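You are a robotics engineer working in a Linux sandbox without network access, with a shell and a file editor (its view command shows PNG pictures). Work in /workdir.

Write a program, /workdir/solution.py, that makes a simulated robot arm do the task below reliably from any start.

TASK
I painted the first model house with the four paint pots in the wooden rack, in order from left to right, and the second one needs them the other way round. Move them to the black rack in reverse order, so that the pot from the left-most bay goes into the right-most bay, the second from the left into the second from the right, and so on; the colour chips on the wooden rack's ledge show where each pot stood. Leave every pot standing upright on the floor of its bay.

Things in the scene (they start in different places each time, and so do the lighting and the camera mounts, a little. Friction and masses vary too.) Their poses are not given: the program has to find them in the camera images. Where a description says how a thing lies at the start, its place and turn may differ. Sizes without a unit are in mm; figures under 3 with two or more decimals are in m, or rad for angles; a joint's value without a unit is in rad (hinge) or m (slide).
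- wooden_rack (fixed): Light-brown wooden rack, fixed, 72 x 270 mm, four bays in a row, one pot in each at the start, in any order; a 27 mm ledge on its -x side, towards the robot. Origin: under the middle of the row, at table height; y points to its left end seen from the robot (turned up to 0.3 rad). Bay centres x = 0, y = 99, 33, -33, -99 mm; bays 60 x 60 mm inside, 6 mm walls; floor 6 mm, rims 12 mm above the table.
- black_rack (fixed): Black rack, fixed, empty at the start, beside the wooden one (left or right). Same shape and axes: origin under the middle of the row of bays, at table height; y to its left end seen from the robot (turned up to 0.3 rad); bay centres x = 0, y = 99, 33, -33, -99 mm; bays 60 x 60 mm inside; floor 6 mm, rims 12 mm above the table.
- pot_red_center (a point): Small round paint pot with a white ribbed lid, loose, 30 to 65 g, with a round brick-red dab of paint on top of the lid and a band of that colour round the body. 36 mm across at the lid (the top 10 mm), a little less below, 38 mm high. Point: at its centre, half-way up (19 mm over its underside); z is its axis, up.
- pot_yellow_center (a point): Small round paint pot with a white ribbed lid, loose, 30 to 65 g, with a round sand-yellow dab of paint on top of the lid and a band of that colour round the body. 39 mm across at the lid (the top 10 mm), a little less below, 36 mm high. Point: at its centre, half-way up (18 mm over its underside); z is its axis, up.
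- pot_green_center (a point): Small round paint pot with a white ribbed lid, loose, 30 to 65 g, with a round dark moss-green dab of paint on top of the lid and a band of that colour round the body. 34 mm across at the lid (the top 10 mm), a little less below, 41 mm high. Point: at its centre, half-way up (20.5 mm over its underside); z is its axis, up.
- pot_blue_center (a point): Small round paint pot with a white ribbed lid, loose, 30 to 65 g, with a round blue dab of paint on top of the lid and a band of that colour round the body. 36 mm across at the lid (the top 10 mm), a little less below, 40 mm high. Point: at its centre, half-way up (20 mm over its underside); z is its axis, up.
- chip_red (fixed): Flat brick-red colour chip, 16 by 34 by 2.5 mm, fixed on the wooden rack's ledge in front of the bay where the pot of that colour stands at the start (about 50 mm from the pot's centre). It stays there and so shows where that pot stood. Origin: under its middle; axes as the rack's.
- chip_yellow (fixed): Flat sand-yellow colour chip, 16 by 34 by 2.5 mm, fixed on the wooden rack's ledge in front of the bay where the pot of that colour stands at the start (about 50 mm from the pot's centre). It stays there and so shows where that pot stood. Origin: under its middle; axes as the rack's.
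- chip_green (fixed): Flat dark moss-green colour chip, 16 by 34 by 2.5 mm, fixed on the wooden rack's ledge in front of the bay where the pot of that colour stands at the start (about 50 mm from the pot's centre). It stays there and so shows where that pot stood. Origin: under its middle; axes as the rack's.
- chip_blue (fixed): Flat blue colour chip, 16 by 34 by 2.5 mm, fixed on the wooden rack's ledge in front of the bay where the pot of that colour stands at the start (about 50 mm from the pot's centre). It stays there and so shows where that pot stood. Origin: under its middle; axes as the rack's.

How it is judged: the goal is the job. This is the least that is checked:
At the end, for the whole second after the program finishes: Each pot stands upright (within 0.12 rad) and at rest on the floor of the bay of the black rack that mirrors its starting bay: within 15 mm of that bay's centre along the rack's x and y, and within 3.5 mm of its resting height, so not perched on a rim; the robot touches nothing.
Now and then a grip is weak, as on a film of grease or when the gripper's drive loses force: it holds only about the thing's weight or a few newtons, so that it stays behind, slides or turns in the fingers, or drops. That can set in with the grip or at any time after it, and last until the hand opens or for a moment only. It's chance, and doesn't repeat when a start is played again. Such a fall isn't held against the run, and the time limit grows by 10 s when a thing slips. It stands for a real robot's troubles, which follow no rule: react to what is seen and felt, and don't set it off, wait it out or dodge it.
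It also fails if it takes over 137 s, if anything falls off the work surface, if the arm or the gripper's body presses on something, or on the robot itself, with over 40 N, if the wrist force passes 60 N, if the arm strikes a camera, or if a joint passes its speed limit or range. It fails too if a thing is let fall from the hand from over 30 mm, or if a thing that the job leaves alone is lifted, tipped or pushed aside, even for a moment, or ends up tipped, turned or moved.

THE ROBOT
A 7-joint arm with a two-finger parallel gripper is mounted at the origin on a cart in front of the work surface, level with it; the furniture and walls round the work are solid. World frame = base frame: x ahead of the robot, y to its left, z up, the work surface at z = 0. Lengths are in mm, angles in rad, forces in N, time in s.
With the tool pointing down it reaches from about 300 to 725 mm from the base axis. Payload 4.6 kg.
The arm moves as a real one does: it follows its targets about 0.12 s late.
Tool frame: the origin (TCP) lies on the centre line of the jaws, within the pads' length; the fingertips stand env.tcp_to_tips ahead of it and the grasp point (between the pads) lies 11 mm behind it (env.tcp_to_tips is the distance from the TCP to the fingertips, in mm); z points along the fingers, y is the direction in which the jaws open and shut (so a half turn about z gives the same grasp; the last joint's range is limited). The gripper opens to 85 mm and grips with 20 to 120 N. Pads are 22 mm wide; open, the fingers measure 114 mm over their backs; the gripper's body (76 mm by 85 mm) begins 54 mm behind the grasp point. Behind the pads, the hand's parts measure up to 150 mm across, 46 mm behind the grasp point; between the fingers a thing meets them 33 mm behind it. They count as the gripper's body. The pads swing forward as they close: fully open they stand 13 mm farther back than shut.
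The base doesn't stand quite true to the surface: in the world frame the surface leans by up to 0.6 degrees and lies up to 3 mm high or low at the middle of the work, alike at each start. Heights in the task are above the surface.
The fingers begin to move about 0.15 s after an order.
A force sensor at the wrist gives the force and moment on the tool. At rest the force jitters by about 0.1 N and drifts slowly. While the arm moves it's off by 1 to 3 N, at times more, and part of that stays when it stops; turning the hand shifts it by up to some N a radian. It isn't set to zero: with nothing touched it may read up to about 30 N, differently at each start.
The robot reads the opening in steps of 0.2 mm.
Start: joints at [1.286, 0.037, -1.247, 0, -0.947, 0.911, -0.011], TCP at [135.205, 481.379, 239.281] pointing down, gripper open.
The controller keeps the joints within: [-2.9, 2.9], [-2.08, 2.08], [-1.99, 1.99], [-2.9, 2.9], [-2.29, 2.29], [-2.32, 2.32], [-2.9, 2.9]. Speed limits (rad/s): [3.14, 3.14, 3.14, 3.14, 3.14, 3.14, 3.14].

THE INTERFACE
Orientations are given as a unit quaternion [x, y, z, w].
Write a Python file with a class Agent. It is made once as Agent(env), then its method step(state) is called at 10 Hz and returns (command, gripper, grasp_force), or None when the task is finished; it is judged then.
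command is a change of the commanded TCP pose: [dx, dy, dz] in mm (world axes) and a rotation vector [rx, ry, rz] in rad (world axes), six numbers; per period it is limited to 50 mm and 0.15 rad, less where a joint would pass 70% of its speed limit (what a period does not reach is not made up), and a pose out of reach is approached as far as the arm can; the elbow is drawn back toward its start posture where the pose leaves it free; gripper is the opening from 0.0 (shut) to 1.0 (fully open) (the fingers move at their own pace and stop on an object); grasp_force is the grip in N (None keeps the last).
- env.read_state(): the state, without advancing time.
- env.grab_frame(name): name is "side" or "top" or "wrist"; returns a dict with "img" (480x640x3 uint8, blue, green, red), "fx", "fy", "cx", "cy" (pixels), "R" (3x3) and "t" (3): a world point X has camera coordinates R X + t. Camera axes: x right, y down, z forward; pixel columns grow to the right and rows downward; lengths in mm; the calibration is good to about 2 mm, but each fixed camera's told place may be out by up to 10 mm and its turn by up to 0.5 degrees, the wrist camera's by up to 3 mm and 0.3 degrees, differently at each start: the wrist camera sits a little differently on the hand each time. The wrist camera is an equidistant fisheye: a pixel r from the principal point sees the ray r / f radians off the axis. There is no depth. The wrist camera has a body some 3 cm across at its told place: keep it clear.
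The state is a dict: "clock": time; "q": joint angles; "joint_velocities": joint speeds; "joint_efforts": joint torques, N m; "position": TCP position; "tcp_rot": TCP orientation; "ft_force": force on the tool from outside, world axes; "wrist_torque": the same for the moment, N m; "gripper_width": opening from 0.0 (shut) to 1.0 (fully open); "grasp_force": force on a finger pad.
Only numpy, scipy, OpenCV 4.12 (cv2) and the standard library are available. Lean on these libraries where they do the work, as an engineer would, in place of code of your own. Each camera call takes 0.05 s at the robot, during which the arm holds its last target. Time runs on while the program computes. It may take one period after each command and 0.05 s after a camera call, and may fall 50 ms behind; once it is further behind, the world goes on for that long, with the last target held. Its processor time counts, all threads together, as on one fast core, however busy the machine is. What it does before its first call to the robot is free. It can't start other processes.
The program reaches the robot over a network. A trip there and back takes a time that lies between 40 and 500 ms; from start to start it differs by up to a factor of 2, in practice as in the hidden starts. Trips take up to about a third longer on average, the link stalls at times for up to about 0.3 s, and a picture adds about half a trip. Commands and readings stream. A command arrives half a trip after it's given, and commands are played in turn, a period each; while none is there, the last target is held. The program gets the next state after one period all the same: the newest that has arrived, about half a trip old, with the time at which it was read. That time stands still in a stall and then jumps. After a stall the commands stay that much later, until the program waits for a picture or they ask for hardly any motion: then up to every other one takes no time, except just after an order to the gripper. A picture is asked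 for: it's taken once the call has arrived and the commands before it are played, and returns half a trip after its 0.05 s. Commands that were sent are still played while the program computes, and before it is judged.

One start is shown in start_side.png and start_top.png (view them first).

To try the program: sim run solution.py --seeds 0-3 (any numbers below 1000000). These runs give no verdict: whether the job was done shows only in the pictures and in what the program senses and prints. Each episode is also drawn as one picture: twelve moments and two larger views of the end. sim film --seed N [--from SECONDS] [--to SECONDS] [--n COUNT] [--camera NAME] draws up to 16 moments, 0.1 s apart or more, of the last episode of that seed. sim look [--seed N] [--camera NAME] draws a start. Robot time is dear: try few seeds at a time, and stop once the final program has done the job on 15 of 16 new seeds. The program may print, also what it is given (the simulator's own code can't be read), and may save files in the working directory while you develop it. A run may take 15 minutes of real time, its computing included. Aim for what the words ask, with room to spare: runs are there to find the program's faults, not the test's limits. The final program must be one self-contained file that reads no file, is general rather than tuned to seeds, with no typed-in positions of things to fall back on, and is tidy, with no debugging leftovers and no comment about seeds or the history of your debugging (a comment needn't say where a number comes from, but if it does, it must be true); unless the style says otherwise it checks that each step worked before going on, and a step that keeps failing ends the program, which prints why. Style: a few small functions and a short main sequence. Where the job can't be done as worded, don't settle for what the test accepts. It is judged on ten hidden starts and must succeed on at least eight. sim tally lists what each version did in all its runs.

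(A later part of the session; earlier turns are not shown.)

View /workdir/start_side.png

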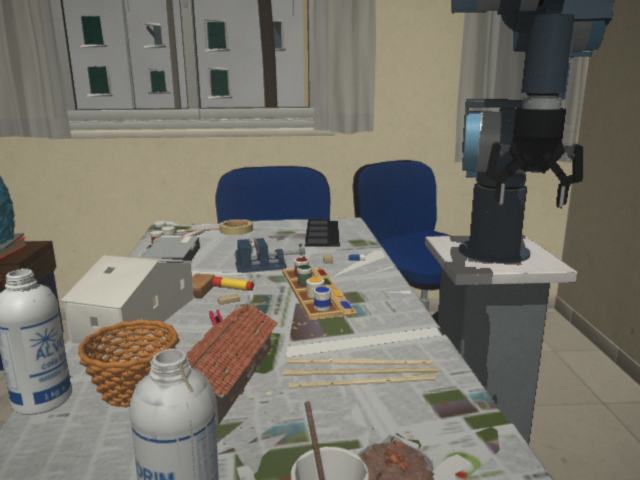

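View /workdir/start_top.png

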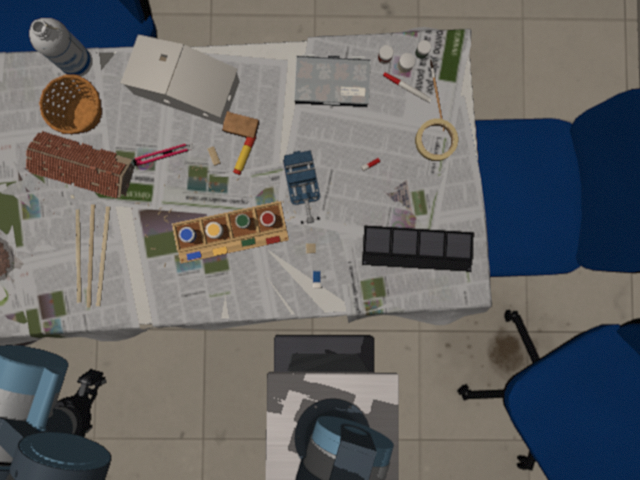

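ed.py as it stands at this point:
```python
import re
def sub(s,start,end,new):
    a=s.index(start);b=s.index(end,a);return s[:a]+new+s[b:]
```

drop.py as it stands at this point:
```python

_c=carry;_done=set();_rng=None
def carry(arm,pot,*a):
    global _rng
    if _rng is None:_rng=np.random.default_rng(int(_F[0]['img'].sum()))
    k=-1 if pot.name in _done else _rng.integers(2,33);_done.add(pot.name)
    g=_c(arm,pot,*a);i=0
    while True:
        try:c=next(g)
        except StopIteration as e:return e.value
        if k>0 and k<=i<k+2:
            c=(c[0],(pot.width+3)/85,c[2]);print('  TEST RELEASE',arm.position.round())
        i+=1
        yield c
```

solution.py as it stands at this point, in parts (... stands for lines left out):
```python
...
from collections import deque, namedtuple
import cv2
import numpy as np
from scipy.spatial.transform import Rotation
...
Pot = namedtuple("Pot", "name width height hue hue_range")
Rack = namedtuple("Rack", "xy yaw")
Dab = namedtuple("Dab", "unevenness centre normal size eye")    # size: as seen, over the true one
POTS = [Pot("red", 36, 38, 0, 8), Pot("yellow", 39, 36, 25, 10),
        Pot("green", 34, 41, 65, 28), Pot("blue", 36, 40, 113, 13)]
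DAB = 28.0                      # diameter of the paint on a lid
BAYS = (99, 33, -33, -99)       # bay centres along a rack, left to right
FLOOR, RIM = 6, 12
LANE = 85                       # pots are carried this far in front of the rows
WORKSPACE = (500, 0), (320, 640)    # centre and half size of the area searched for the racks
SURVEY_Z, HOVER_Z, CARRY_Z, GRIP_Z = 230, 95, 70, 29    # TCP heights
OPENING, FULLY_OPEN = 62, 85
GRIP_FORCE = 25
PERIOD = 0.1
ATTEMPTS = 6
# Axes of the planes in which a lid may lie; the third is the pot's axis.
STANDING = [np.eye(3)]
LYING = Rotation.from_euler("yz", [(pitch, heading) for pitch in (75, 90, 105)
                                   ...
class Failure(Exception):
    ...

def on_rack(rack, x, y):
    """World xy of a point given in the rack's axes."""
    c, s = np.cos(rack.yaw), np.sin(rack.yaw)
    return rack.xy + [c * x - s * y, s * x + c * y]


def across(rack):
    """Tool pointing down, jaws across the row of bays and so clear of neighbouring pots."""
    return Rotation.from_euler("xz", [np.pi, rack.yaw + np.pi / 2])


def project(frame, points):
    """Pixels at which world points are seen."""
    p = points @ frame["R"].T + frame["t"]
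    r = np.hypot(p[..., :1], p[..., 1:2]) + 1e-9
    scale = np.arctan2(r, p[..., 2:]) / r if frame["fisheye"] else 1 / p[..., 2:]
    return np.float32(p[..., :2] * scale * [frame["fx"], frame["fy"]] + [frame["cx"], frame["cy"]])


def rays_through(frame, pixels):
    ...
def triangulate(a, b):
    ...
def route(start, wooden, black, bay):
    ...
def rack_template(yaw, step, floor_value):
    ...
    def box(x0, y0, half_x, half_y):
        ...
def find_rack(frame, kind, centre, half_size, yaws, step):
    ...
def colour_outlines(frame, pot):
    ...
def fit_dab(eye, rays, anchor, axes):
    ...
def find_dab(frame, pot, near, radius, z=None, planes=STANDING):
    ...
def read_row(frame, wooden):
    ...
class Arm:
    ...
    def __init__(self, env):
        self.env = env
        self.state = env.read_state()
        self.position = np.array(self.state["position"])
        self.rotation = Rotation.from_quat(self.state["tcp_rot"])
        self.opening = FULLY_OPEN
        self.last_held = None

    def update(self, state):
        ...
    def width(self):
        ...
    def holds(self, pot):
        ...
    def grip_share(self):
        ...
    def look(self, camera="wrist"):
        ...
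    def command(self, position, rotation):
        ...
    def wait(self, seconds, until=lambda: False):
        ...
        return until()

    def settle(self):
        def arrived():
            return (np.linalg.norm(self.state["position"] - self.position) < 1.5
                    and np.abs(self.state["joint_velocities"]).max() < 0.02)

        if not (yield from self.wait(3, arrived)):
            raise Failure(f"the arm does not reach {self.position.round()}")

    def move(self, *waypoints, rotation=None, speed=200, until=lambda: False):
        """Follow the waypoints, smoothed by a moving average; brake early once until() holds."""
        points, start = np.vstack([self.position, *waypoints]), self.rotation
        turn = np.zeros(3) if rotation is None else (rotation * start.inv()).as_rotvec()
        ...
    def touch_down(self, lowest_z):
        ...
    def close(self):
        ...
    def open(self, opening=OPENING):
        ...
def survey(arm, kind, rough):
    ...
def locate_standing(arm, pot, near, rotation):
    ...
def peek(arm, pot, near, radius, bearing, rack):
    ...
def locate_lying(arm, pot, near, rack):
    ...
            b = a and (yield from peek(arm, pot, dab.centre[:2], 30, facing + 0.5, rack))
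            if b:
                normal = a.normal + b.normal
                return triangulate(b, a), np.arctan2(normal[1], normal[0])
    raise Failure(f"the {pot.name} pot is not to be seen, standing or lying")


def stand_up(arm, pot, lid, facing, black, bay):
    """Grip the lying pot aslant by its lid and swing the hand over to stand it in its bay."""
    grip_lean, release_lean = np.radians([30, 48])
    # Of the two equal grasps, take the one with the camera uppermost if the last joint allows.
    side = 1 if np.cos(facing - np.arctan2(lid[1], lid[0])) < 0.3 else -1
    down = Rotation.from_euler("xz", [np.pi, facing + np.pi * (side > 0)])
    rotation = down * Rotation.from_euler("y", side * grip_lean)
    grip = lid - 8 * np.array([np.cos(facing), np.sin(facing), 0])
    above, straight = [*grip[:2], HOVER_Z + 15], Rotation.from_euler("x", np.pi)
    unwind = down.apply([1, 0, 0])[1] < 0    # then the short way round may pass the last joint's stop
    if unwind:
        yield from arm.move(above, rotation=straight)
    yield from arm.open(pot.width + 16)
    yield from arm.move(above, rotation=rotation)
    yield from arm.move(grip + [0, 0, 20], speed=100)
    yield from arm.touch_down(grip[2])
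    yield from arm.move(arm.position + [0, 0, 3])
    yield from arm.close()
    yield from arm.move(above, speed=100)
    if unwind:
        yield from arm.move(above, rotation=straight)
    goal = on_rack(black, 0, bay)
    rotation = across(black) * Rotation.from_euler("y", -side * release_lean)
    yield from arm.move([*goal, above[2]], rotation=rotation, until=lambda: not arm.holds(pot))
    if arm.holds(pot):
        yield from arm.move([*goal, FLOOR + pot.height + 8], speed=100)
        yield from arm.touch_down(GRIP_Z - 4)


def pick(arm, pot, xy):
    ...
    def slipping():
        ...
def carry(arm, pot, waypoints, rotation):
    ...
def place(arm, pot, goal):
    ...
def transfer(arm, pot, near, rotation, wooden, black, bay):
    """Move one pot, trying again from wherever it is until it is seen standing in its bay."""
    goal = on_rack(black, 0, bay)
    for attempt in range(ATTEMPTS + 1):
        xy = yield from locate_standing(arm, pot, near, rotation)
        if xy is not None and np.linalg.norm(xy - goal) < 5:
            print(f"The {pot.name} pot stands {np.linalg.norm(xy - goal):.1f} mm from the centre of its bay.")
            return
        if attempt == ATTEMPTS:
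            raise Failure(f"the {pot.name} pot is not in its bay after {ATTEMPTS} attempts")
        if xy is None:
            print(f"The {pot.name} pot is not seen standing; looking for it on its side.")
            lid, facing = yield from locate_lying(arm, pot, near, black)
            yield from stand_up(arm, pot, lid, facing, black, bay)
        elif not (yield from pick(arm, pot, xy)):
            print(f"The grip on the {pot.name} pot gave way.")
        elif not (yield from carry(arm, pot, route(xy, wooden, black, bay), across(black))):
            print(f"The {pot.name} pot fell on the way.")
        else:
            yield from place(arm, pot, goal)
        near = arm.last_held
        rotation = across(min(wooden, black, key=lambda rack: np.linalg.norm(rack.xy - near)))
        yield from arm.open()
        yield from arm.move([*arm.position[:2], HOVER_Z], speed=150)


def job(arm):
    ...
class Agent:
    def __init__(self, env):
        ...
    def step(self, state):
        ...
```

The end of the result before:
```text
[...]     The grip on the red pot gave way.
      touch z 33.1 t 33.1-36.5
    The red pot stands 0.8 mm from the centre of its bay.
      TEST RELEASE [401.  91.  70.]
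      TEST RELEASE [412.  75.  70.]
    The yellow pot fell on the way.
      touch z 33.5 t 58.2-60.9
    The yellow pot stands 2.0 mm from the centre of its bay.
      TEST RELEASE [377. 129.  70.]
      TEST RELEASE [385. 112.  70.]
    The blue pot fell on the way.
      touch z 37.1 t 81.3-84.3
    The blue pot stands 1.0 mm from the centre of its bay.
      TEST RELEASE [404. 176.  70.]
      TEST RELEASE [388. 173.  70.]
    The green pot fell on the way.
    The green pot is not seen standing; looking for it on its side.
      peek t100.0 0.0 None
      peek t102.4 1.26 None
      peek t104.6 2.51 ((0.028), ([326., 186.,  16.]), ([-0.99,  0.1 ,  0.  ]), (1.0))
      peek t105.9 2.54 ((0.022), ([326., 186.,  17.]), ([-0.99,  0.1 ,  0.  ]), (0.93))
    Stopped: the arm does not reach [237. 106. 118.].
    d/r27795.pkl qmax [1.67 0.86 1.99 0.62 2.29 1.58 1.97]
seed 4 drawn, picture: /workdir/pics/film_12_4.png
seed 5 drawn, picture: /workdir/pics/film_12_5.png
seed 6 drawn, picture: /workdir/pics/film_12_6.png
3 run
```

```bash
cd /workdir; cat > k.py <<'E'
import pickle,glob,numpy as np
from scipy.optimize import minimize
np.set_printoptions(precision=2,suppress=True,linewidth=150)
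Ls=[pickle.load(open(n,'rb'))[1] for n in glob.glob('d/r*.pkl')]
for L in Ls: print(L[-1,1:4],L[-1,10:])
L=np.vstack(Ls);L=L[abs(L[:,13])<.03]
def A(q):
    a=np.cumsum(q*[1,-1,-1,1],axis=-1);return np.concatenate([np.ones_like(a[...,:1]),np.exp(1j*a)],-1)
q=L[:,[11,12,14,15]];y=L[:,3]+1j*(L[:,1]*np.cos(L[:,10])+L[:,2]*np.sin(L[:,10]))
c=np.linalg.lstsq(A(q),y,rcond=None)[0];print(c,abs(A(q)@c-y).max())
for z in (18,110):
  for t in (0,10,15,20,30,-30):
    o=[]
    for sg in (1,-1):
      r=minimize(lambda q:sg*(A(q)@c).imag/100,[.3,-1.3,-.8,.7],bounds=[(-2,2),(-1.9,1.9),(-2.2,2.2),(-2.2,2.2)],constraints=[dict(type='eq',fun=lambda q:[((A(q)@c).real-z)/100,q@[1,-1,-1,1]-np.pi+np.radians(t)])]);o+=[round(sg*r.fun*100),r.x]
    print(z,t,*o)
E
python3 k.py
```

View /workdir/pics/film_12_5.png

```text
[283.74 250.35 121.99] [ 1.62 -0.21 -1.99 -0.68 -2.01 -0.57  0.44]
[ 528.58 -197.86  229.82] [-0.37  0.24 -1.07  0.   -0.84  0.99 -1.67]
[ 501.66 -202.51  229.9 ] [-0.39  0.16 -1.15  0.   -0.88  0.95 -2.11]
[476.95 351.69 229.8 ] [ 0.63  0.33 -0.97  0.   -0.8   1.03 -0.73]
[ 357.94 -152.63  139.96] [ 0.27 -0.26 -1.99 -0.61 -2.29 -1.1  -0.94]
[260.41 195.76 179.76] [ 1.48 -0.51 -1.99 -0.56 -2.29 -0.76  0.01]
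[ 490.99 -304.6    90.19] [-0.57  0.31 -1.28  0.   -0.78  0.77 -2.41]
[295.29+0.02j 277.35-0.j   395.87+0.j   139.3 +0.01j 359.77+0.02j] 0.31755681116060674
18 0 257 [-0.05 -1.9  -2.2  -0.91] 808 [1.47 0.   0.   1.67]
18 10 321 [-0.03 -1.9  -2.2  -1.1 ] 871 [1.48 0.   0.   1.49]
18 15 353 [-0.   -1.9  -2.2  -1.22] 903 [1.48 0.   0.   1.4 ]
18 20 386 [ 0.03 -1.9  -2.2  -1.34] 933 [1.5 0.  0.  1.3]
18 30 447 [ 0.13 -1.9  -2.2  -1.61] 992 [1.53 0.   0.   1.09]
18 -30 88 [ 0.13 -1.9  -2.2  -0.57] 632 [1.53 0.   0.   2.14]
110 0 206 [-0.44 -1.9  -2.2  -0.51] 794 [1.35 0.   0.   1.79]
110 10 273 [-0.42 -1.9  -2.2  -0.72] 857 [1.36 0.   0.   1.61]
110 15 309 [-0.39 -1.9  -2.2  -0.83] 889 [ 1.37 -0.    0.    1.51]
110 20 345 [-0.34 -1.9  -2.2  -0.97] 921 [ 1.38 -0.    0.    1.41]
110 30 418 [-0.23 -1.9  -2.2  -1.25] 983 [1.41 0.   0.   1.2 ]
110 -30 58 [-0.23 -1.9  -2.2  -0.21] 623 [ 1.4   0.   -0.06  2.2 ]
```

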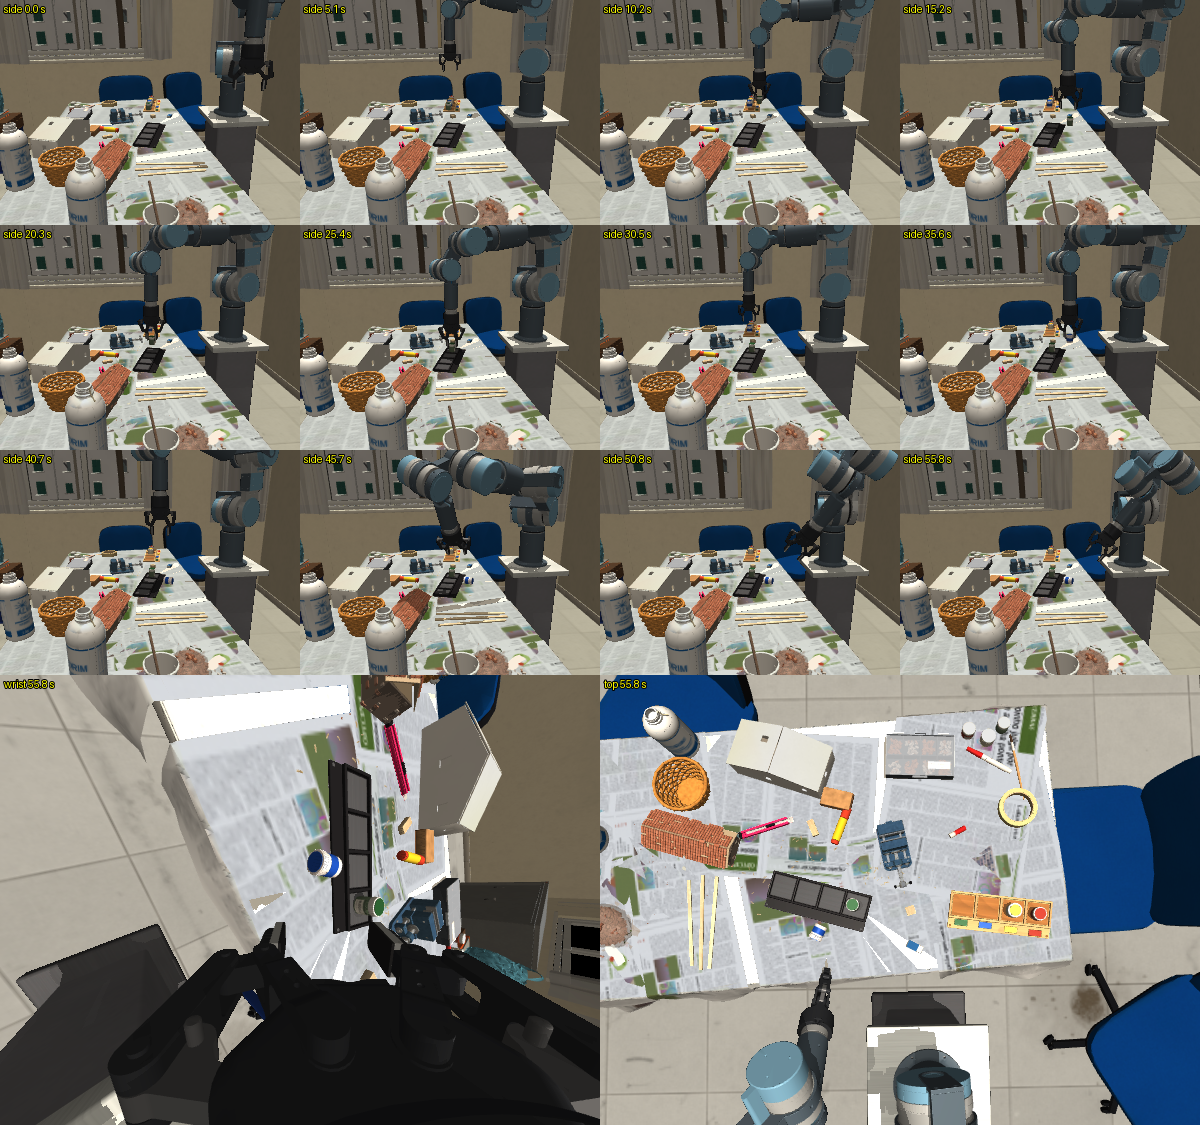

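```bash
cd /workdir; cat > e3.py <<'E'
from ed import *
s=open('solution.py').read()
s=sub(s,"def across","def project",'''def heading(angle):
    return np.array([np.cos(angle), np.sin(angle), 0])


def bearing_of(vector):
    return np.arctan2(vector[1], vector[0])


def tool(yaw, lean=0):
    """Tool pointing down with the camera on the side yaw, then leant over to that side."""
    return Rotation.from_euler("xyz", [np.pi, lean, yaw])


def across(rack):
    """Tool pointing down, jaws across the row of bays and so clear of neighbouring pots."""
    return tool(rack.yaw + np.pi / 2)


''')
s=sub(s,"def peek","def pick",'''def peek(arm, pot, near, radius, bearing):
    """Look aslant from the bearing for a lying pot's dab. The hand leans only sideways, to stay in reach."""
    outward = bearing_of(near)
    rotation = tool(outward + np.pi / 2, 0.4 * max(np.sin(bearing - outward), -0.6))
    position = [*near, SURVEY_Z] + 135 * heading(bearing) - rotation.apply(arm.camera_offset)
    position[:2] *= max(1, INNER_REACH / np.linalg.norm(position[:2]))
    yield from arm.move(position, rotation=rotation, speed=250)
    return find_dab(arm.look(), pot, near, radius, pot.width / 2, LYING)


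def locate_lying(arm, pot, near):
    """Look round a place for the toppled pot; returns its lid's centre and the bearing it faces."""
    for bearing in bearing_of(-near) + np.arange(6) * np.pi / 3:
        dab = yield from peek(arm, pot, near + 50 * heading(bearing)[:2], 250, bearing)
        if dab:
            a = yield from peek(arm, pot, dab.centre[:2], 30, bearing_of(dab.normal) - 0.45)
            b = a and (yield from peek(arm, pot, a.centre[:2], 30, bearing_of(dab.normal) + 0.45))
            if b:
                return triangulate(b, a), bearing_of(a.normal + b.normal)
    raise Failure(f"the {pot.name} pot is not to be seen, standing or lying")


def stand_up(arm, pot, lid, facing, goal):
    """Grip the lying pot aslant by its lid, swing the hand over and set it down nearly upright."""
    outward = np.cos(facing - bearing_of(lid))
    room = (np.linalg.norm(lid[:2]) - INNER_REACH) / WRIST_LENGTH
    lean = np.arcsin(np.clip(room / max(-outward, 0.01), 0, 0.5))
    side = 1 if outward < 0.3 else -1    # of the two equal grasps, one that the last joint reaches
    yaw = bearing_of(-side * heading(facing))
    detour = [tool(0)] if yaw < -0.6 else []    # the short way round may meet the last joint's stop
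    grip = lid - 8 * heading(facing)
    above = np.r_[grip[:2], HOVER_Z + 15]
    yield from arm.open(pot.width + 16)
    for rotation in detour + [tool(yaw, -side * lean)]:
        yield from arm.move(above, rotation=rotation)
    yield from arm.move(grip + [0, 0, 22], speed=100)
    yield from arm.touch_down(grip[2] - 1)
    yield from arm.move(arm.position + [0, 0, 3])
    yield from arm.close()
    for rotation in [arm.rotation] + detour:
        yield from arm.move(above, rotation=rotation, speed=120)
    yield from arm.move([*goal, above[2]], rotation=tool(RELEASE_YAW, side * RELEASE_LEAN),
                        until=lambda: not arm.holds(pot))
    if arm.holds(pot):
        yield from arm.move([*goal, FLOOR + pot.height + 8], speed=100)
        yield from arm.touch_down(GRIP_Z - 4)


''')
s=s.replace("locate_lying(arm, pot, near, black)","locate_lying(arm, pot, near)").replace("facing, black, bay)","facing, goal)")
s=s.replace("OPENING, FULLY_OPEN =",'''INNER_REACH, WRIST_LENGTH = 270, 360    # least radius of the wrist from the base; wrist to TCP
RELEASE_YAW, RELEASE_LEAN = 1.9, 0.88   # standing a pot up, the hand leans roughly along the row
OPENING, FULLY_OPEN =''')
s=s.replace('''        self.last_held = None
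''','''        self.last_held = self.position[:2]
        self.camera_offset = self.rotation.inv().apply(self.look()["eye"] - self.position)
''')
open('solution.py','w').write(s)
E
python3 e3.py; sed -i "s/_F\[0\]/_F[1]/" wrap.py drop.py
python3 - <<'E'
open('/workdir/drop.py','w').write('''
_c=carry;_done=set();_rng=None
def carry(arm,pot,wp,*a):
    global _rng
    if _rng is None:_rng=np.random.default_rng(int(_F[1]['img'].sum()))
    armed=pot.name not in _done and len(wp)>2;_done.add(pot.name)
    if armed: spot=wp[-2]+(wp[-1]-wp[-2])*_rng.uniform(0,.35) if _rng.random()<.5 else wp[0]+(arm.position[:2]-wp[0])*_rng.uniform(.3,.6)
    g=_c(arm,pot,wp,*a);n=0
    while True:
        try:c=next(g)
        except StopIteration as e:return e.value
        if armed and np.linalg.norm(arm.position[:2]-spot)<14: armed=False;n=2;print('  TEST RELEASE',arm.position.round())
        if n: n-=1;c=(c[0],(pot.width+3)/85,c[2])
        yield c
''')
E
cat solution.py wrap.py drop.py > devdrop.py; sim run devdrop.py --seeds 4-7 | grep -v 'grip \['| sed 's/np.float64//g;s/array//g'
```

```text
seed 4: ran (59.12 s, 0.07 s of it while the program computed)
  peaks (forces smoothed over 0.04 s; joint_speed as a share of its limit): {'wrist_N': 20.59, 'joint_speed': 0.36}
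  printed:
    wooden [476 232] -0.24
    black [ 484 -156] -0.21
    black [ 494 -157] -0.186
    wooden [481 232] -0.256
      TEST RELEASE [459. 339.  70.]
    The blue pot fell on the way.
    The blue pot is not seen standing; looking for it on its side.
      peek t17.4 -2.48 None
      peek t19.0 -1.43 None
      peek t20.6 -0.39 None
      peek t22.2 0.66 None
      peek t23.7 1.71 None
      peek t25.2 2.76 ((0.032), ([381., 367.,  17.]), ([-0.95,  0.31,  0.  ]), (0.94))
      peek t26.4 2.38 ((0.028), ([382., 367.,  17.]), ([-0.95,  0.31,  0.  ]), (0.95))
      peek t27.7 3.28 ((0.038), ([381., 367.,  17.]), ([-0.95,  0.31,  0.  ]), (0.94))
      lying [380.8 366.9  17. ] 2.83
      touch z 16.0 t 33.3-38.6
      touch z 36.6 t 46.6-51.5
    Stopped: the arm does not reach [ 476. -255.   95.].
    d/r73787.pkl qmax [1.29 0.95 1.98 0.99 1.37 1.24 2.08]
seed 5: stopped at 157.01 s: out of time (157.01 s, 0.11 s of it while the program computed)
  peaks (forces smoothed over 0.04 s; joint_speed as a share of its limit): {'wrist_N': 21.45, 'joint_speed': 0.39}
  printed:
    wooden [ 448 -196] -0.12
    black [492 276] -0.27
    black [495 284] -0.27
    wooden [ 452 -197] -0.12
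      TEST RELEASE [391. 198.  70.]
    The green pot fell on the way.
    The green pot is not seen standing; looking for it on its side.
      peek t18.4 -2.69 None
      peek t21.4 -1.64 None
      peek t23.1 -0.6 None
      peek t24.6 0.45 None
      peek t26.2 1.5 None
      peek t28.0 2.55 ((0.036), ([357., 235.,  16.]), ([-0.81,  0.59,  0.  ]), (0.95))
      peek t29.2 2.06 ((0.04), ([357., 236.,  16.]), ([-0.87,  0.5 ,  0.  ]), (0.96))
      peek t30.6 2.96 ((0.03), ([357., 235.,  16.]), ([-0.81,  0.59,  0.  ]), (0.96))
      lying [357.5 235.1  15.1] 2.57
      touch z 13.9 t 36.6-42.7
      touch z 41.9 t 50.6-54.2
    The green pot stands 4.9 mm from the centre of its bay.
      TEST RELEASE [423. 267.  70.]
    The blue pot fell on the way.
    The blue pot is not seen standing; looking for it on its side.
      peek t72.8 -2.62 None
      peek t74.5 -1.57 None
      peek t76.2 -0.52 None
      peek t77.8 0.53 None
      peek t79.4 1.57 None
      peek t81.2 2.62 ((0.034), ([331., 268.,  18.]), ([-0.81,  0.59,  0.  ]), (0.94))
      peek t82.2 2.06 ((0.031), ([331., 268.,  18.]), ([-0.81,  0.59,  0.  ]), (0.95))
      peek t83.6 2.96 ((0.036), ([331., 268.,  17.]), ([-0.81,  0.59,  0.  ]), (0.99))
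      lying [331.4 267.7  16.3] 2.51
      touch z 15.3 t 90.7-96.6
      touch z 41.0 t 105.9-109.9
      touch z 29.1 t 119.1-122.3
    The blue pot stands 0.5 mm from the centre of its bay.
      TEST RELEASE [ 399. -220.   70.]
    The yellow pot fell on the way.
    The yellow pot is not seen standing; looking for it on its side.
      peek t137.7 2.64 ((0.029), ([ 321., -209.,   19.]), ([-0.99,  0.1 ,  0.  ]), (0.97))
      peek t138.7 2.59 ((0.033), ([ 321., -209.,   19.]), ([-0.99,  0.1 ,  0.  ]), (0.97))
      peek t142.6 3.49 ((0.035), ([ 321., -211.,   19.]), ([-0.99,  0.1 ,  0.  ]), (0.96))
      lying [ 322.7 -210.1   16. ] 3.04
      touch z 14.8 t 146.4-152.8
seed 6: stopped at 137.01 s: out of time (137.01 s, 0.41 s of it while the program computed)
  peaks (forces smoothed over 0.04 s; joint_speed as a share of its limit): {'wrist_N': 13.91, 'joint_speed': 0.44}
  printed:
    wooden [460 272] -0.09
    black [ 540 -164] -0.09
    black [ 542 -160] -0.098
    wooden [463 275] -0.082
      TEST RELEASE [ 467. -249.   70.]
    The red pot fell on the way.
    The red pot is not seen standing; looking for it on its side.
      peek t22.1 2.67 None
      peek t23.8 3.72 ((0.048), ([ 375., -223.,   17.]), ([-0.87, -0.5 ,  0.  ]), (0.94))
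      peek t25.4 -3.07 ((0.023), ([ 375., -222.,   17.]), ([-0.87, -0.5 ,  0.  ]), (0.95))
      peek t26.9 -2.17 ((0.033), ([ 375., -223.,   17.]), ([-0.87, -0.5 ,  0.  ]), (0.97))
      lying [ 375.4 -222.3   16.9] -2.62
      touch z 15.9 t 30.1-37.0
      touch z 34.9 t 44.3-48.7
    The red pot stands 2.2 mm from the centre of its bay.
      TEST RELEASE [421. 312.  70.]
    The yellow pot fell on the way.
    The yellow pot is not seen standing; looking for it on its side.
      peek t67.4 -2.48 None
      peek t69.2 -1.44 None
      peek t71.2 -0.39 None
      peek t72.9 0.66 None
      peek t74.5 1.7 None
      peek t76.3 2.75 ((0.035), ([317., 321.,  19.]), ([-0.99,  0.1 ,  0.  ]), (1.0))
      peek t77.4 2.59 ((0.037), ([318., 321.,  19.]), ([-0.99,  0.1 ,  0.  ]), (0.98))
      peek t78.8 3.49 ((0.031), ([317., 323.,  19.]), ([-0.99,  0.1 ,  0.  ]), (1.01))
      lying [315.8 322.   21.6] 3.04
      touch z 20.5 t 84.3-90.0
      touch z 33.4 t 97.7-103.0
    The yellow pot stands 1.9 mm from the centre of its bay.
      TEST RELEASE [ 470. -108.   70.]
    The blue pot fell on the way.
    The blue pot is not seen standing; looking for it on its side.
      peek t123.7 2.9 ((0.04), ([ 425., -127.,   17.]), ([-1.,  0.,  0.]), (0.97))
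      peek t124.9 2.69 ((0.038), ([ 425., -127.,   17.]), ([-1.,  0.,  0.]), (1.01))
      peek t126.2 3.59 ((0.029), ([ 425., -127.,   17.]), ([-1.,  0.,  0.]), (0.98))
      lying [ 425.5 -126.9   16.2] 3.14
      touch z 15.0 t 130.4-136.2
seed 7: ran (40.3 s, 0.14 s of it while the program computed)
  peaks (forces smoothed over 0.04 s; joint_speed as a share of its limit): {'wrist_N': 14.86, 'joint_speed': 0.57}
  printed:
    wooden [ 456 -180] -0.15
    black [452 316] 0.18
    black [450 317] 0.188
    wooden [ 450 -182] -0.166
      TEST RELEASE [418. -76.  70.]
    The yellow pot fell on the way.
    The yellow pot is not seen standing; looking for it on its side.
      peek t16.1 3.0 ((0.031), ([352., -20.,  19.]), ([-0.98,  0.21,  0.  ]), (0.99))
      peek t17.5 2.48 ((0.034), ([352., -21.,  19.]), ([-0.98,  0.21,  0.  ]), (1.02))
      peek t18.9 3.38 ((0.03), ([352., -21.,  19.]), ([-0.98,  0.21,  0.  ]), (0.98))
      lying [352.  -20.5  18.4] 2.93
      touch z 17.1 t 23.2-28.2
    Stopped: the arm does not reach [469. 220. 110.].
    d/r87466.pkl qmax [1.29 0.65 1.98 0.69 1.86 1.   2.11]
seed 4 drawn, picture: /workdir/pics/film_16_4.png
seed 5 drawn, picture: /workdir/pics/film_16_5.png
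seed 6 drawn, picture: /workdir/pics/film_16_6.png
seed 7 drawn, picture: /workdir/pics/film_16_7.png
4 run
```

```bash
cd /workdir; python3 -c "
import pickle,numpy as np
np.set_printoptions(precision=2,suppress=True,linewidth=170)
for n,k in ((73787,80),(87466,105)):
  F,L=pickle.load(open(f'd/r{n}.pkl','rb'));print(L[-k::4])"
```

View /workdir/pics/film_16_4.png

```text
[[  49.75  475.78 -254.2    42.41   -5.05   -0.44   -1.5    34.21   24.95    0.      0.29    0.17   -1.98   -0.98   -1.29   -0.1    -1.12]
 [  50.15  475.73 -254.24   40.88   -5.02   -0.63   -1.71   34.21   24.95    0.      0.29    0.18   -1.98   -0.98   -1.29   -0.11   -1.12]
 [  50.56  475.76 -254.21   39.34   -5.19   -0.53   -1.99   34.21   24.95    0.      0.29    0.18   -1.98   -0.98   -1.29   -0.11   -1.11]
 [  50.95  475.69 -254.24   37.81   -4.96   -0.31   -2.54   34.21   24.95    0.      0.29    0.19   -1.98   -0.99   -1.29   -0.11   -1.11]
 [  51.36  475.78 -254.43   36.66   -6.23    1.94    6.4    34.21   25.49    0.      0.29    0.19   -1.98   -0.99   -1.29   -0.11   -1.1 ]
 [  51.76  475.97 -254.82   36.53   -8.08    4.86   17.87   34.21   26.2    62.      0.29    0.19   -1.98   -0.99   -1.29   -0.11   -1.1 ]
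 [  52.15  475.92 -254.14   35.31   -5.03   -0.25   -1.68   61.95    0.     62.      0.29    0.19   -1.98   -0.99   -1.29   -0.12   -1.1 ]
 [  52.55  475.93 -253.99   61.38   -5.73   -0.66   -1.76   61.95    0.     62.      0.29    0.14   -1.97   -0.96   -1.32   -0.11   -1.17]
 [  52.96  475.86 -254.13   94.42   -5.5    -0.34   -1.44   61.95    0.     62.      0.29    0.07   -1.94   -0.94   -1.36   -0.1    -1.25]
 [  53.35  475.81 -254.64   95.57   -5.02   -0.52   -1.49   61.95    0.     62.      0.28    0.07   -1.93   -0.93   -1.37   -0.1    -1.26]
 [  53.75  474.33 -254.73   94.89   -5.7     0.26   -2.01   61.95    0.     62.      0.13    0.07   -1.76   -0.73   -1.35   -0.06   -1.45]
 [  54.15  474.77 -254.11   94.87   -5.38   -0.24   -1.73   61.95    0.     62.     -0.13    0.11   -1.54   -0.41   -1.27    0.11   -1.7 ]
 [  54.56  475.43 -253.82   95.27   -5.13   -0.58   -1.76   61.95    0.     62.     -0.38    0.21   -1.33   -0.13   -1.18    0.34   -1.85]
 [  54.96  476.21 -254.17   95.69   -5.57   -0.34   -1.87   61.95    0.     62.     -0.5     0.28   -1.24   -0.     -1.12    0.49   -1.89]
 [  55.36  475.99 -254.47   95.25   -5.52   -0.04   -1.91   61.95    0.     62.     -0.5     0.27   -1.27    0.     -1.08    0.52   -1.89]
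 [  55.76  475.88 -254.5    95.13   -5.14   -0.02   -1.99   61.95    0.     62.     -0.5     0.26   -1.29    0.     -1.05    0.55   -1.89]
 [  56.15  475.89 -254.5    95.17   -5.14   -0.21   -1.87   61.95    0.     62.     -0.5     0.25   -1.3     0.     -1.02    0.57   -1.89]
 [  56.56  475.87 -254.46   95.13   -5.39   -0.2    -1.79   61.95    0.     62.     -0.5     0.24   -1.32    0.     -0.99    0.6    -1.89]
 [  56.96  475.88 -254.51   95.18   -5.34   -0.27   -1.93   61.95    0.     62.     -0.5     0.23   -1.33    0.     -0.97    0.61   -1.89]
 [  57.36  475.87 -254.5    95.14   -5.19   -0.26   -1.86   61.95    0.     62.     -0.5     0.22   -1.34    0.     -0.95    0.63   -1.89]]
[[ 28.52 359.13 -22.07  16.32   1.02  -4.65   0.7   54.97   0.    55.    -0.01  -0.24  -1.98  -0.05  -1.73  -0.56   0.21]
 [ 28.91 359.79 -22.08  18.97   0.9   -4.19   0.24  54.97   0.     0.    -0.01  -0.25  -1.98  -0.05  -1.74  -0.56   0.21]
 [ 29.32 359.86 -22.09  19.2    0.58  -4.52   2.69  37.61  26.     0.    -0.01  -0.25  -1.98  -0.05  -1.74  -0.56   0.21]
 [ 29.72 359.78 -22.18  28.82   0.97  -4.54  -0.34  37.61  25.79   0.    -0.01  -0.26  -1.96  -0.05  -1.75  -0.55   0.21]
 [ 30.12 360.02 -22.02  71.     1.15  -4.44  -0.18  37.61  25.79   0.    -0.01  -0.3   -1.88  -0.05  -1.82  -0.49   0.2 ]
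 [ 30.52 359.91 -22.07 106.7    1.45  -4.46   0.31  37.61  25.79   0.    -0.02  -0.32  -1.81  -0.05  -1.86  -0.43   0.2 ]
 [ 30.92 360.04 -22.06 110.46   1.03  -4.61  -0.28  37.61  25.79   0.    -0.02  -0.34  -1.81  -0.05  -1.84  -0.4    0.19]
 [ 31.32 359.87 -22.14 110.2    1.16  -4.47  -0.17  37.61  25.79   0.    -0.02  -0.35  -1.82  -0.05  -1.82  -0.37   0.19]
 [ 31.72 359.78 -22.14 110.13   1.17  -4.63  -0.08  37.61  25.79   0.    -0.02  -0.36  -1.82  -0.05  -1.8   -0.35   0.19]
 [ 32.11 359.79 -22.11 110.12   0.93  -4.39   0.11  37.61  25.79   0.    -0.02  -0.37  -1.83  -0.05  -1.79  -0.34   0.19]
 [ 32.52 359.85 -21.98 110.15   0.81  -4.42  -0.22  37.61  25.79   0.    -0.01  -0.37  -1.83  -0.05  -1.78  -0.33   0.19]
 [ 32.92 359.61 -20.58 109.79   0.55  -4.51  -0.17  37.61  25.79   0.    -0.01  -0.37  -1.83  -0.05  -1.78  -0.32   0.19]
 [ 33.32 368.81  -0.86 109.8    1.44  -5.31  -0.12  37.61  25.76   0.     0.15  -0.26  -1.74  -0.13  -1.73  -0.22   0.18]
 [ 33.71 383.79  31.65 109.88   0.95  -4.58  -0.43  37.61  25.76   0.     0.35  -0.1   -1.61  -0.22  -1.62  -0.     0.11]
 [ 34.11 398.84  65.05 109.9    0.51  -4.42   0.88  37.61  25.76   0.     0.52   0.06  -1.49  -0.3   -1.5    0.22  -0.01]
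 [ 34.52 414.13  99.16 109.92   1.4   -4.93   0.02  37.61  25.76   0.     0.66   0.22  -1.37  -0.38  -1.39   0.42  -0.18]
 [ 34.92 429.11 132.49 109.88   1.65  -4.29  -0.32  37.61  25.77   0.     0.78   0.37  -1.27  -0.46  -1.28   0.6   -0.37]
 [ 35.32 444.13 165.92 109.89   1.21  -4.01   0.36  37.61  25.77   0.     0.88   0.5   -1.18  -0.55  -1.18   0.74  -0.58]
 [ 35.72 459.09 199.3  109.86   0.81  -4.01  -0.74  37.61  25.77   0.     0.97   0.6   -1.13  -0.64  -1.09   0.85  -0.8 ]
 [ 36.12 468.42 219.91 110.38   1.32  -4.4    0.19  37.61  25.77   0.     1.02   0.65  -1.12  -0.69  -1.03   0.91  -0.94]
 [ 36.52 468.39 220.18 110.11   1.03  -4.15  -0.18  37.61  25.77   0.     1.02   0.64  -1.14  -0.69  -1.     0.93  -0.94]
 [ 36.92 468.54 219.84 110.17   1.09  -4.49  -0.03  37.61  25.77   0.     1.01   0.63  -1.15  -0.69  -0.97   0.95  -0.94]
 [ 37.32 468.61 219.78 110.22   1.2   -4.48   0.08  37.61  25.77   0.     1.01   0.62  -1.16  -0.69  -0.96   0.96  -0.94]
 [ 37.71 468.61 219.82 110.26   1.22  -4.54  -0.15  37.61  25.77   0.     1.01   0.62  -1.17  -0.69  -0.94   0.98  -0.94]
 [ 38.11 468.6  219.82 110.19   1.28  -4.2   -0.04  37.61  25.77   0.     1.01   0.61  -1.18  -0.69  -0.93   0.99  -0.94]
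 [ 38.52 468.51 219.83 110.17   1.01  -4.36  -0.35  37.61  25.77   0.     1.01   0.61  -1.18  -0.69  -0.92   1.    -0.94]
 [ 38.91 468.51 219.86 110.17   1.16  -4.18  -0.02  37.61  25.77   0.     1.01   0.6   -1.19  -0.69  -0.91   1.    -0.94]]
```

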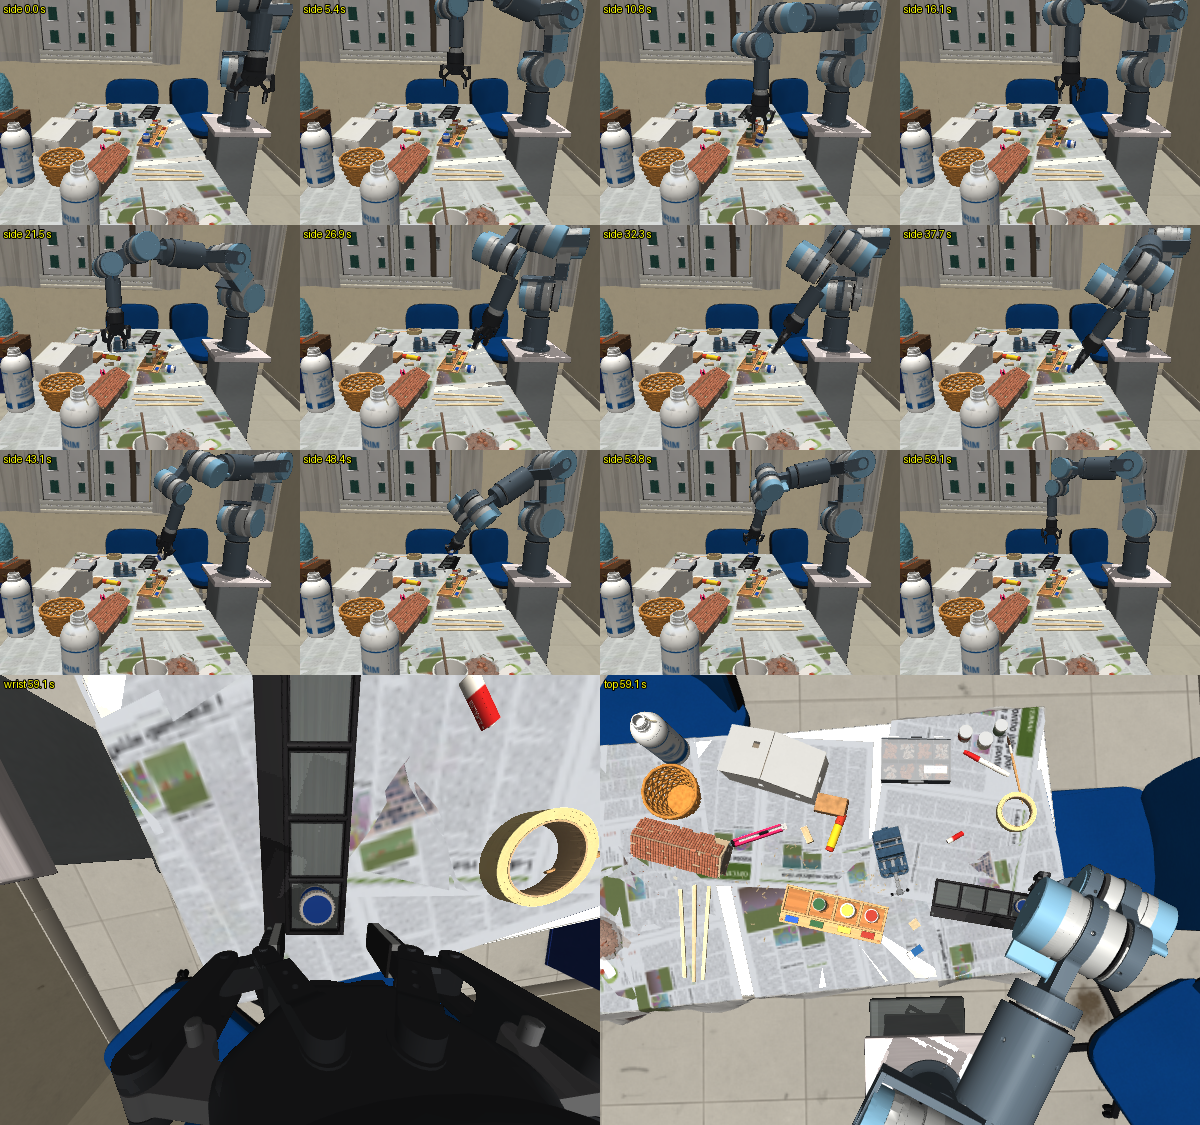

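```bash
cd /workdir; cat > e4.py <<'E'
from ed import *
s=open('solution.py').read()
s=sub(s,"            return (np.linalg.norm(self.state[\"position\"] - self.position)","\n        if not (yield from self.wait(3",'''            turn = Rotation.from_quat(self.state["tcp_rot"]) * self.rotation.inv()
            return np.linalg.norm(self.state["position"] - self.position) < 1.2 and turn.magnitude() < 0.01
''')
s=s.replace("bearing_of(-near) + np.arange(6) * np.pi / 3","np.radians([180, 120, 240, 300, 0, 60])")
open('solution.py','w').write(s)
E
python3 e4.py; cat solution.py wrap.py > dev.py; cat solution.py wrap.py drop.py | sed 's/armed=pot.name not in _done and/armed=not _done and/' > devdrop.py; (sim run devdrop.py --seeds 7; sim run dev.py --seeds 1; sim run dev.py --seeds 10-13) | sed 's/np.float64//g;s/array//g'
```

```text
seed 7: ran (122.67 s, 0.25 s of it while the program computed)
  peaks (forces smoothed over 0.04 s; joint_speed as a share of its limit): {'wrist_N': 21.09, 'joint_speed': 0.58}
  printed:
    wooden [ 456 -180] -0.15
    black [452 316] 0.18
    black [450 317] 0.188
    wooden [ 452 -179] -0.158
      TEST RELEASE [418. -76.  70.]
       grip [9.6, 418.0, -75.7, 70.8, 0.9, -3.5, 1.1, 41.9, 0.0]
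       grip [9.8, 393.9, -59.6, 70.7, 0.7, -4.7, 0.2, 33.7, 0.0]
       grip [9.9, 389.8, -45.7, 70.6, 1.4, -5.0, 0.2, 18.9, 0.0]
       grip [10.0, 389.4, -30.1, 70.5, 1.5, -4.2, 0.4, 5.1, 0.0]
       grip [10.1, 390.3, -12.4, 70.6, 1.2, -4.2, 0.1, 0.0, 0.0]
    The yellow pot fell on the way.
    The yellow pot is not seen standing; looking for it on its side.
      peek t16.1 3.14 ((0.038), ([344., -57.,  19.]), ([-0.98,  0.21,  0.  ]), (0.98))
      peek t17.4 2.48 ((0.037), ([344., -57.,  19.]), ([-0.98,  0.21,  0.  ]), (1.0))
      peek t18.7 3.38 ((0.039), ([344., -57.,  19.]), ([-0.98,  0.21,  0.  ]), (0.97))
      lying [343.9 -57.2  18.1] 2.93
      touch z 16.8 t 22.6-27.6
       grip [29.3, 351.8, -58.9, 47.2, 1.2, -4.7, 0.6, 24.3, 0.0]
       grip [29.4, 351.9, -58.9, 59.5, 1.6, -4.4, 0.5, 7.0, 0.0]
       grip [29.5, 351.9, -58.9, 70.9, 1.6, -4.6, 0.3, 0.0, 0.0]
    The yellow pot is not seen standing; looking for it on its side.
      peek t37.5 3.14 ((0.029), ([339., -56.,  19.]), ([-0.98,  0.21,  0.  ]), (0.98))
      peek t38.7 2.48 ((0.03), ([340., -56.,  19.]), ([-0.98,  0.21,  0.  ]), (0.97))
      peek t40.0 3.38 ((0.03), ([339., -57.,  19.]), ([-0.98,  0.21,  0.  ]), (0.98))
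      lying [339.7 -56.4  18. ] 2.93
      touch z 16.9 t 44.2-50.4
      touch z 40.8 t 57.9-60.5
      touch z 29.1 t 69.0-71.9
    The yellow pot stands 3.5 mm from the centre of its bay.
      touch z 32.1 t 83.6-86.0
    The blue pot stands 1.7 mm from the centre of its bay.
      touch z 33.0 t 99.0-101.3
    The red pot stands 2.2 mm from the centre of its bay.
      touch z 33.9 t 115.1-117.9
    The green pot stands 1.0 mm from the centre of its bay.
    All four pots stand in the black rack in reverse order.
    d/r87466.pkl qmax [1.29 0.7  1.98 0.69 1.86 1.01 2.19]
seed 7 drawn, picture: /workdir/pics/film_17_7.png
1 run
seed 1: ran (68.86 s, 0.1 s of it while the program computed)
  peaks (forces smoothed over 0.04 s; joint_speed as a share of its limit): {'wrist_N': 22.09, 'joint_speed': 0.29}
  printed:
    wooden [ 460 -192] 0.27
    black [472 308] -0.06
    black [479 298] -0.052
    wooden [ 466 -208] 0.278
      touch z 31.3 t 13.5-16.1
    The yellow pot stands 1.8 mm from the centre of its bay.
      touch z 32.2 t 28.3-31.1
    The red pot stands 0.9 mm from the centre of its bay.
      touch z 33.1 t 44.5-46.8
    The blue pot stands 1.5 mm from the centre of its bay.
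      touch z 34.0 t 61.1-64.0
    The green pot stands 0.8 mm from the centre of its bay.
    All four pots stand in the black rack in reverse order.
    d/r36559.pkl qmax [1.29 0.52 1.94 0.   1.13 0.97 2.47]
seed 1 drawn, picture: /workdir/pics/film_18_1.png
1 run
seed 10: ran (75.8 s, 0.09 s of it while the program computed)
  peaks (forces smoothed over 0.04 s; joint_speed as a share of its limit): {'wrist_N': 31.1, 'joint_speed': 0.4}
  printed:
    wooden [452 348] -0.21
    black [ 432 -180] 0.21
    black [ 430 -184] 0.218
    wooden [450 342] -0.21
      touch z 24.3 t 16.8-20.7
    The blue pot stands 0.6 mm from the centre of its bay.
      touch z 25.4 t 34.5-38.1
    The yellow pot stands 1.1 mm from the centre of its bay.
      touch z 25.4 t 50.8-55.0
    The red pot stands 3.3 mm from the centre of its bay.
      touch z 27.0 t 66.7-71.0
    The green pot stands 2.8 mm from the centre of its bay.
    All four pots stand in the black rack in reverse order.
    d/r16074.pkl qmax [1.29 0.58 1.97 0.   1.31 0.97 2.41]
seed 11: ran (75.32 s, 0.09 s of it while the program computed)
  peaks (forces smoothed over 0.04 s; joint_speed as a share of its limit): {'wrist_N': 26.28, 'joint_speed': 0.33}
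  printed:
    wooden [500 272] -0.27
    black [ 456 -144] -0.21
    black [ 471 -145] -0.218
    wooden [513 269] -0.278
      touch z 25.2 t 15.5-19.7
    The blue pot stands 2.3 mm from the centre of its bay.
      touch z 26.2 t 32.6-36.6
    The red pot stands 1.7 mm from the centre of its bay.
      touch z 27.0 t 48.7-52.4
    The green pot stands 1.5 mm from the centre of its bay.
    The grip on the yellow pot gave way.
      touch z 27.8 t 67.2-70.5
    The yellow pot stands 0.8 mm from the centre of its bay.
    All four pots stand in the black rack in reverse order.
    d/r8382.pkl qmax [1.29 0.59 1.82 0.   1.22 0.97 1.88]
seed 12: ran (72.7 s, 0.09 s of it while the program computed)
  peaks (forces smoothed over 0.04 s; joint_speed as a share of its limit): {'wrist_N': 18.79, 'joint_speed': 0.22}
  printed:
    wooden [ 516 -180] -0.21
    black [560 348] -0.24
    black [559 346] -0.224
    wooden [ 516 -190] -0.186
      touch z 31.6 t 13.9-16.7
    The red pot stands 1.4 mm from the centre of its bay.
      touch z 32.4 t 29.3-31.9
    The yellow pot stands 2.7 mm from the centre of its bay.
      touch z 33.3 t 45.5-49.5
    The green pot stands 2.2 mm from the centre of its bay.
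      touch z 34.1 t 64.6-67.5
    The blue pot stands 0.5 mm from the centre of its bay.
    All four pots stand in the black rack in reverse order.
    d/r1052.pkl qmax [1.29 0.89 1.69 0.   0.95 1.16 1.94]
seed 13: ran (69.73 s, 0.08 s of it while the program computed)
  peaks (forces smoothed over 0.04 s; joint_speed as a share of its limit): {'wrist_N': 19.58, 'joint_speed': 0.26}
  printed:
    wooden [ 476 -192] -0.15
    black [492 276] -0.3
    black [485 270] -0.292
    wooden [ 472 -195] -0.134
       grip [9.7, 451.4, -96.3, 70.7, -0.8, 10.5, 3.5, 35.1, 17.5]
      touch z 30.4 t 13.4-16.5
    The red pot stands 0.7 mm from the centre of its bay.
       grip [23.5, 475.3, -161.7, 45.4, -0.8, 10.8, 2.3, 38.3, 13.4]
      touch z 31.1 t 29.0-31.6
    The yellow pot stands 2.4 mm from the centre of its bay.
      touch z 32.8 t 44.7-47.6
    The green pot stands 1.0 mm from the centre of its bay.
      touch z 33.6 t 61.6-64.4
    The blue pot stands 1.1 mm from the centre of its bay.
    All four pots stand in the black rack in reverse order.
    d/r93541.pkl qmax [1.29 0.52 1.87 0.   1.04 0.96 2.05]
seed 10 drawn, picture: /workdir/pics/film_22_10.png
seed 11 drawn, picture: /workdir/pics/film_22_11.png
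seed 12 drawn, picture: /workdir/pics/film_22_12.png
seed 13 drawn, picture: /workdir/pics/film_22_13.png
4 run
```

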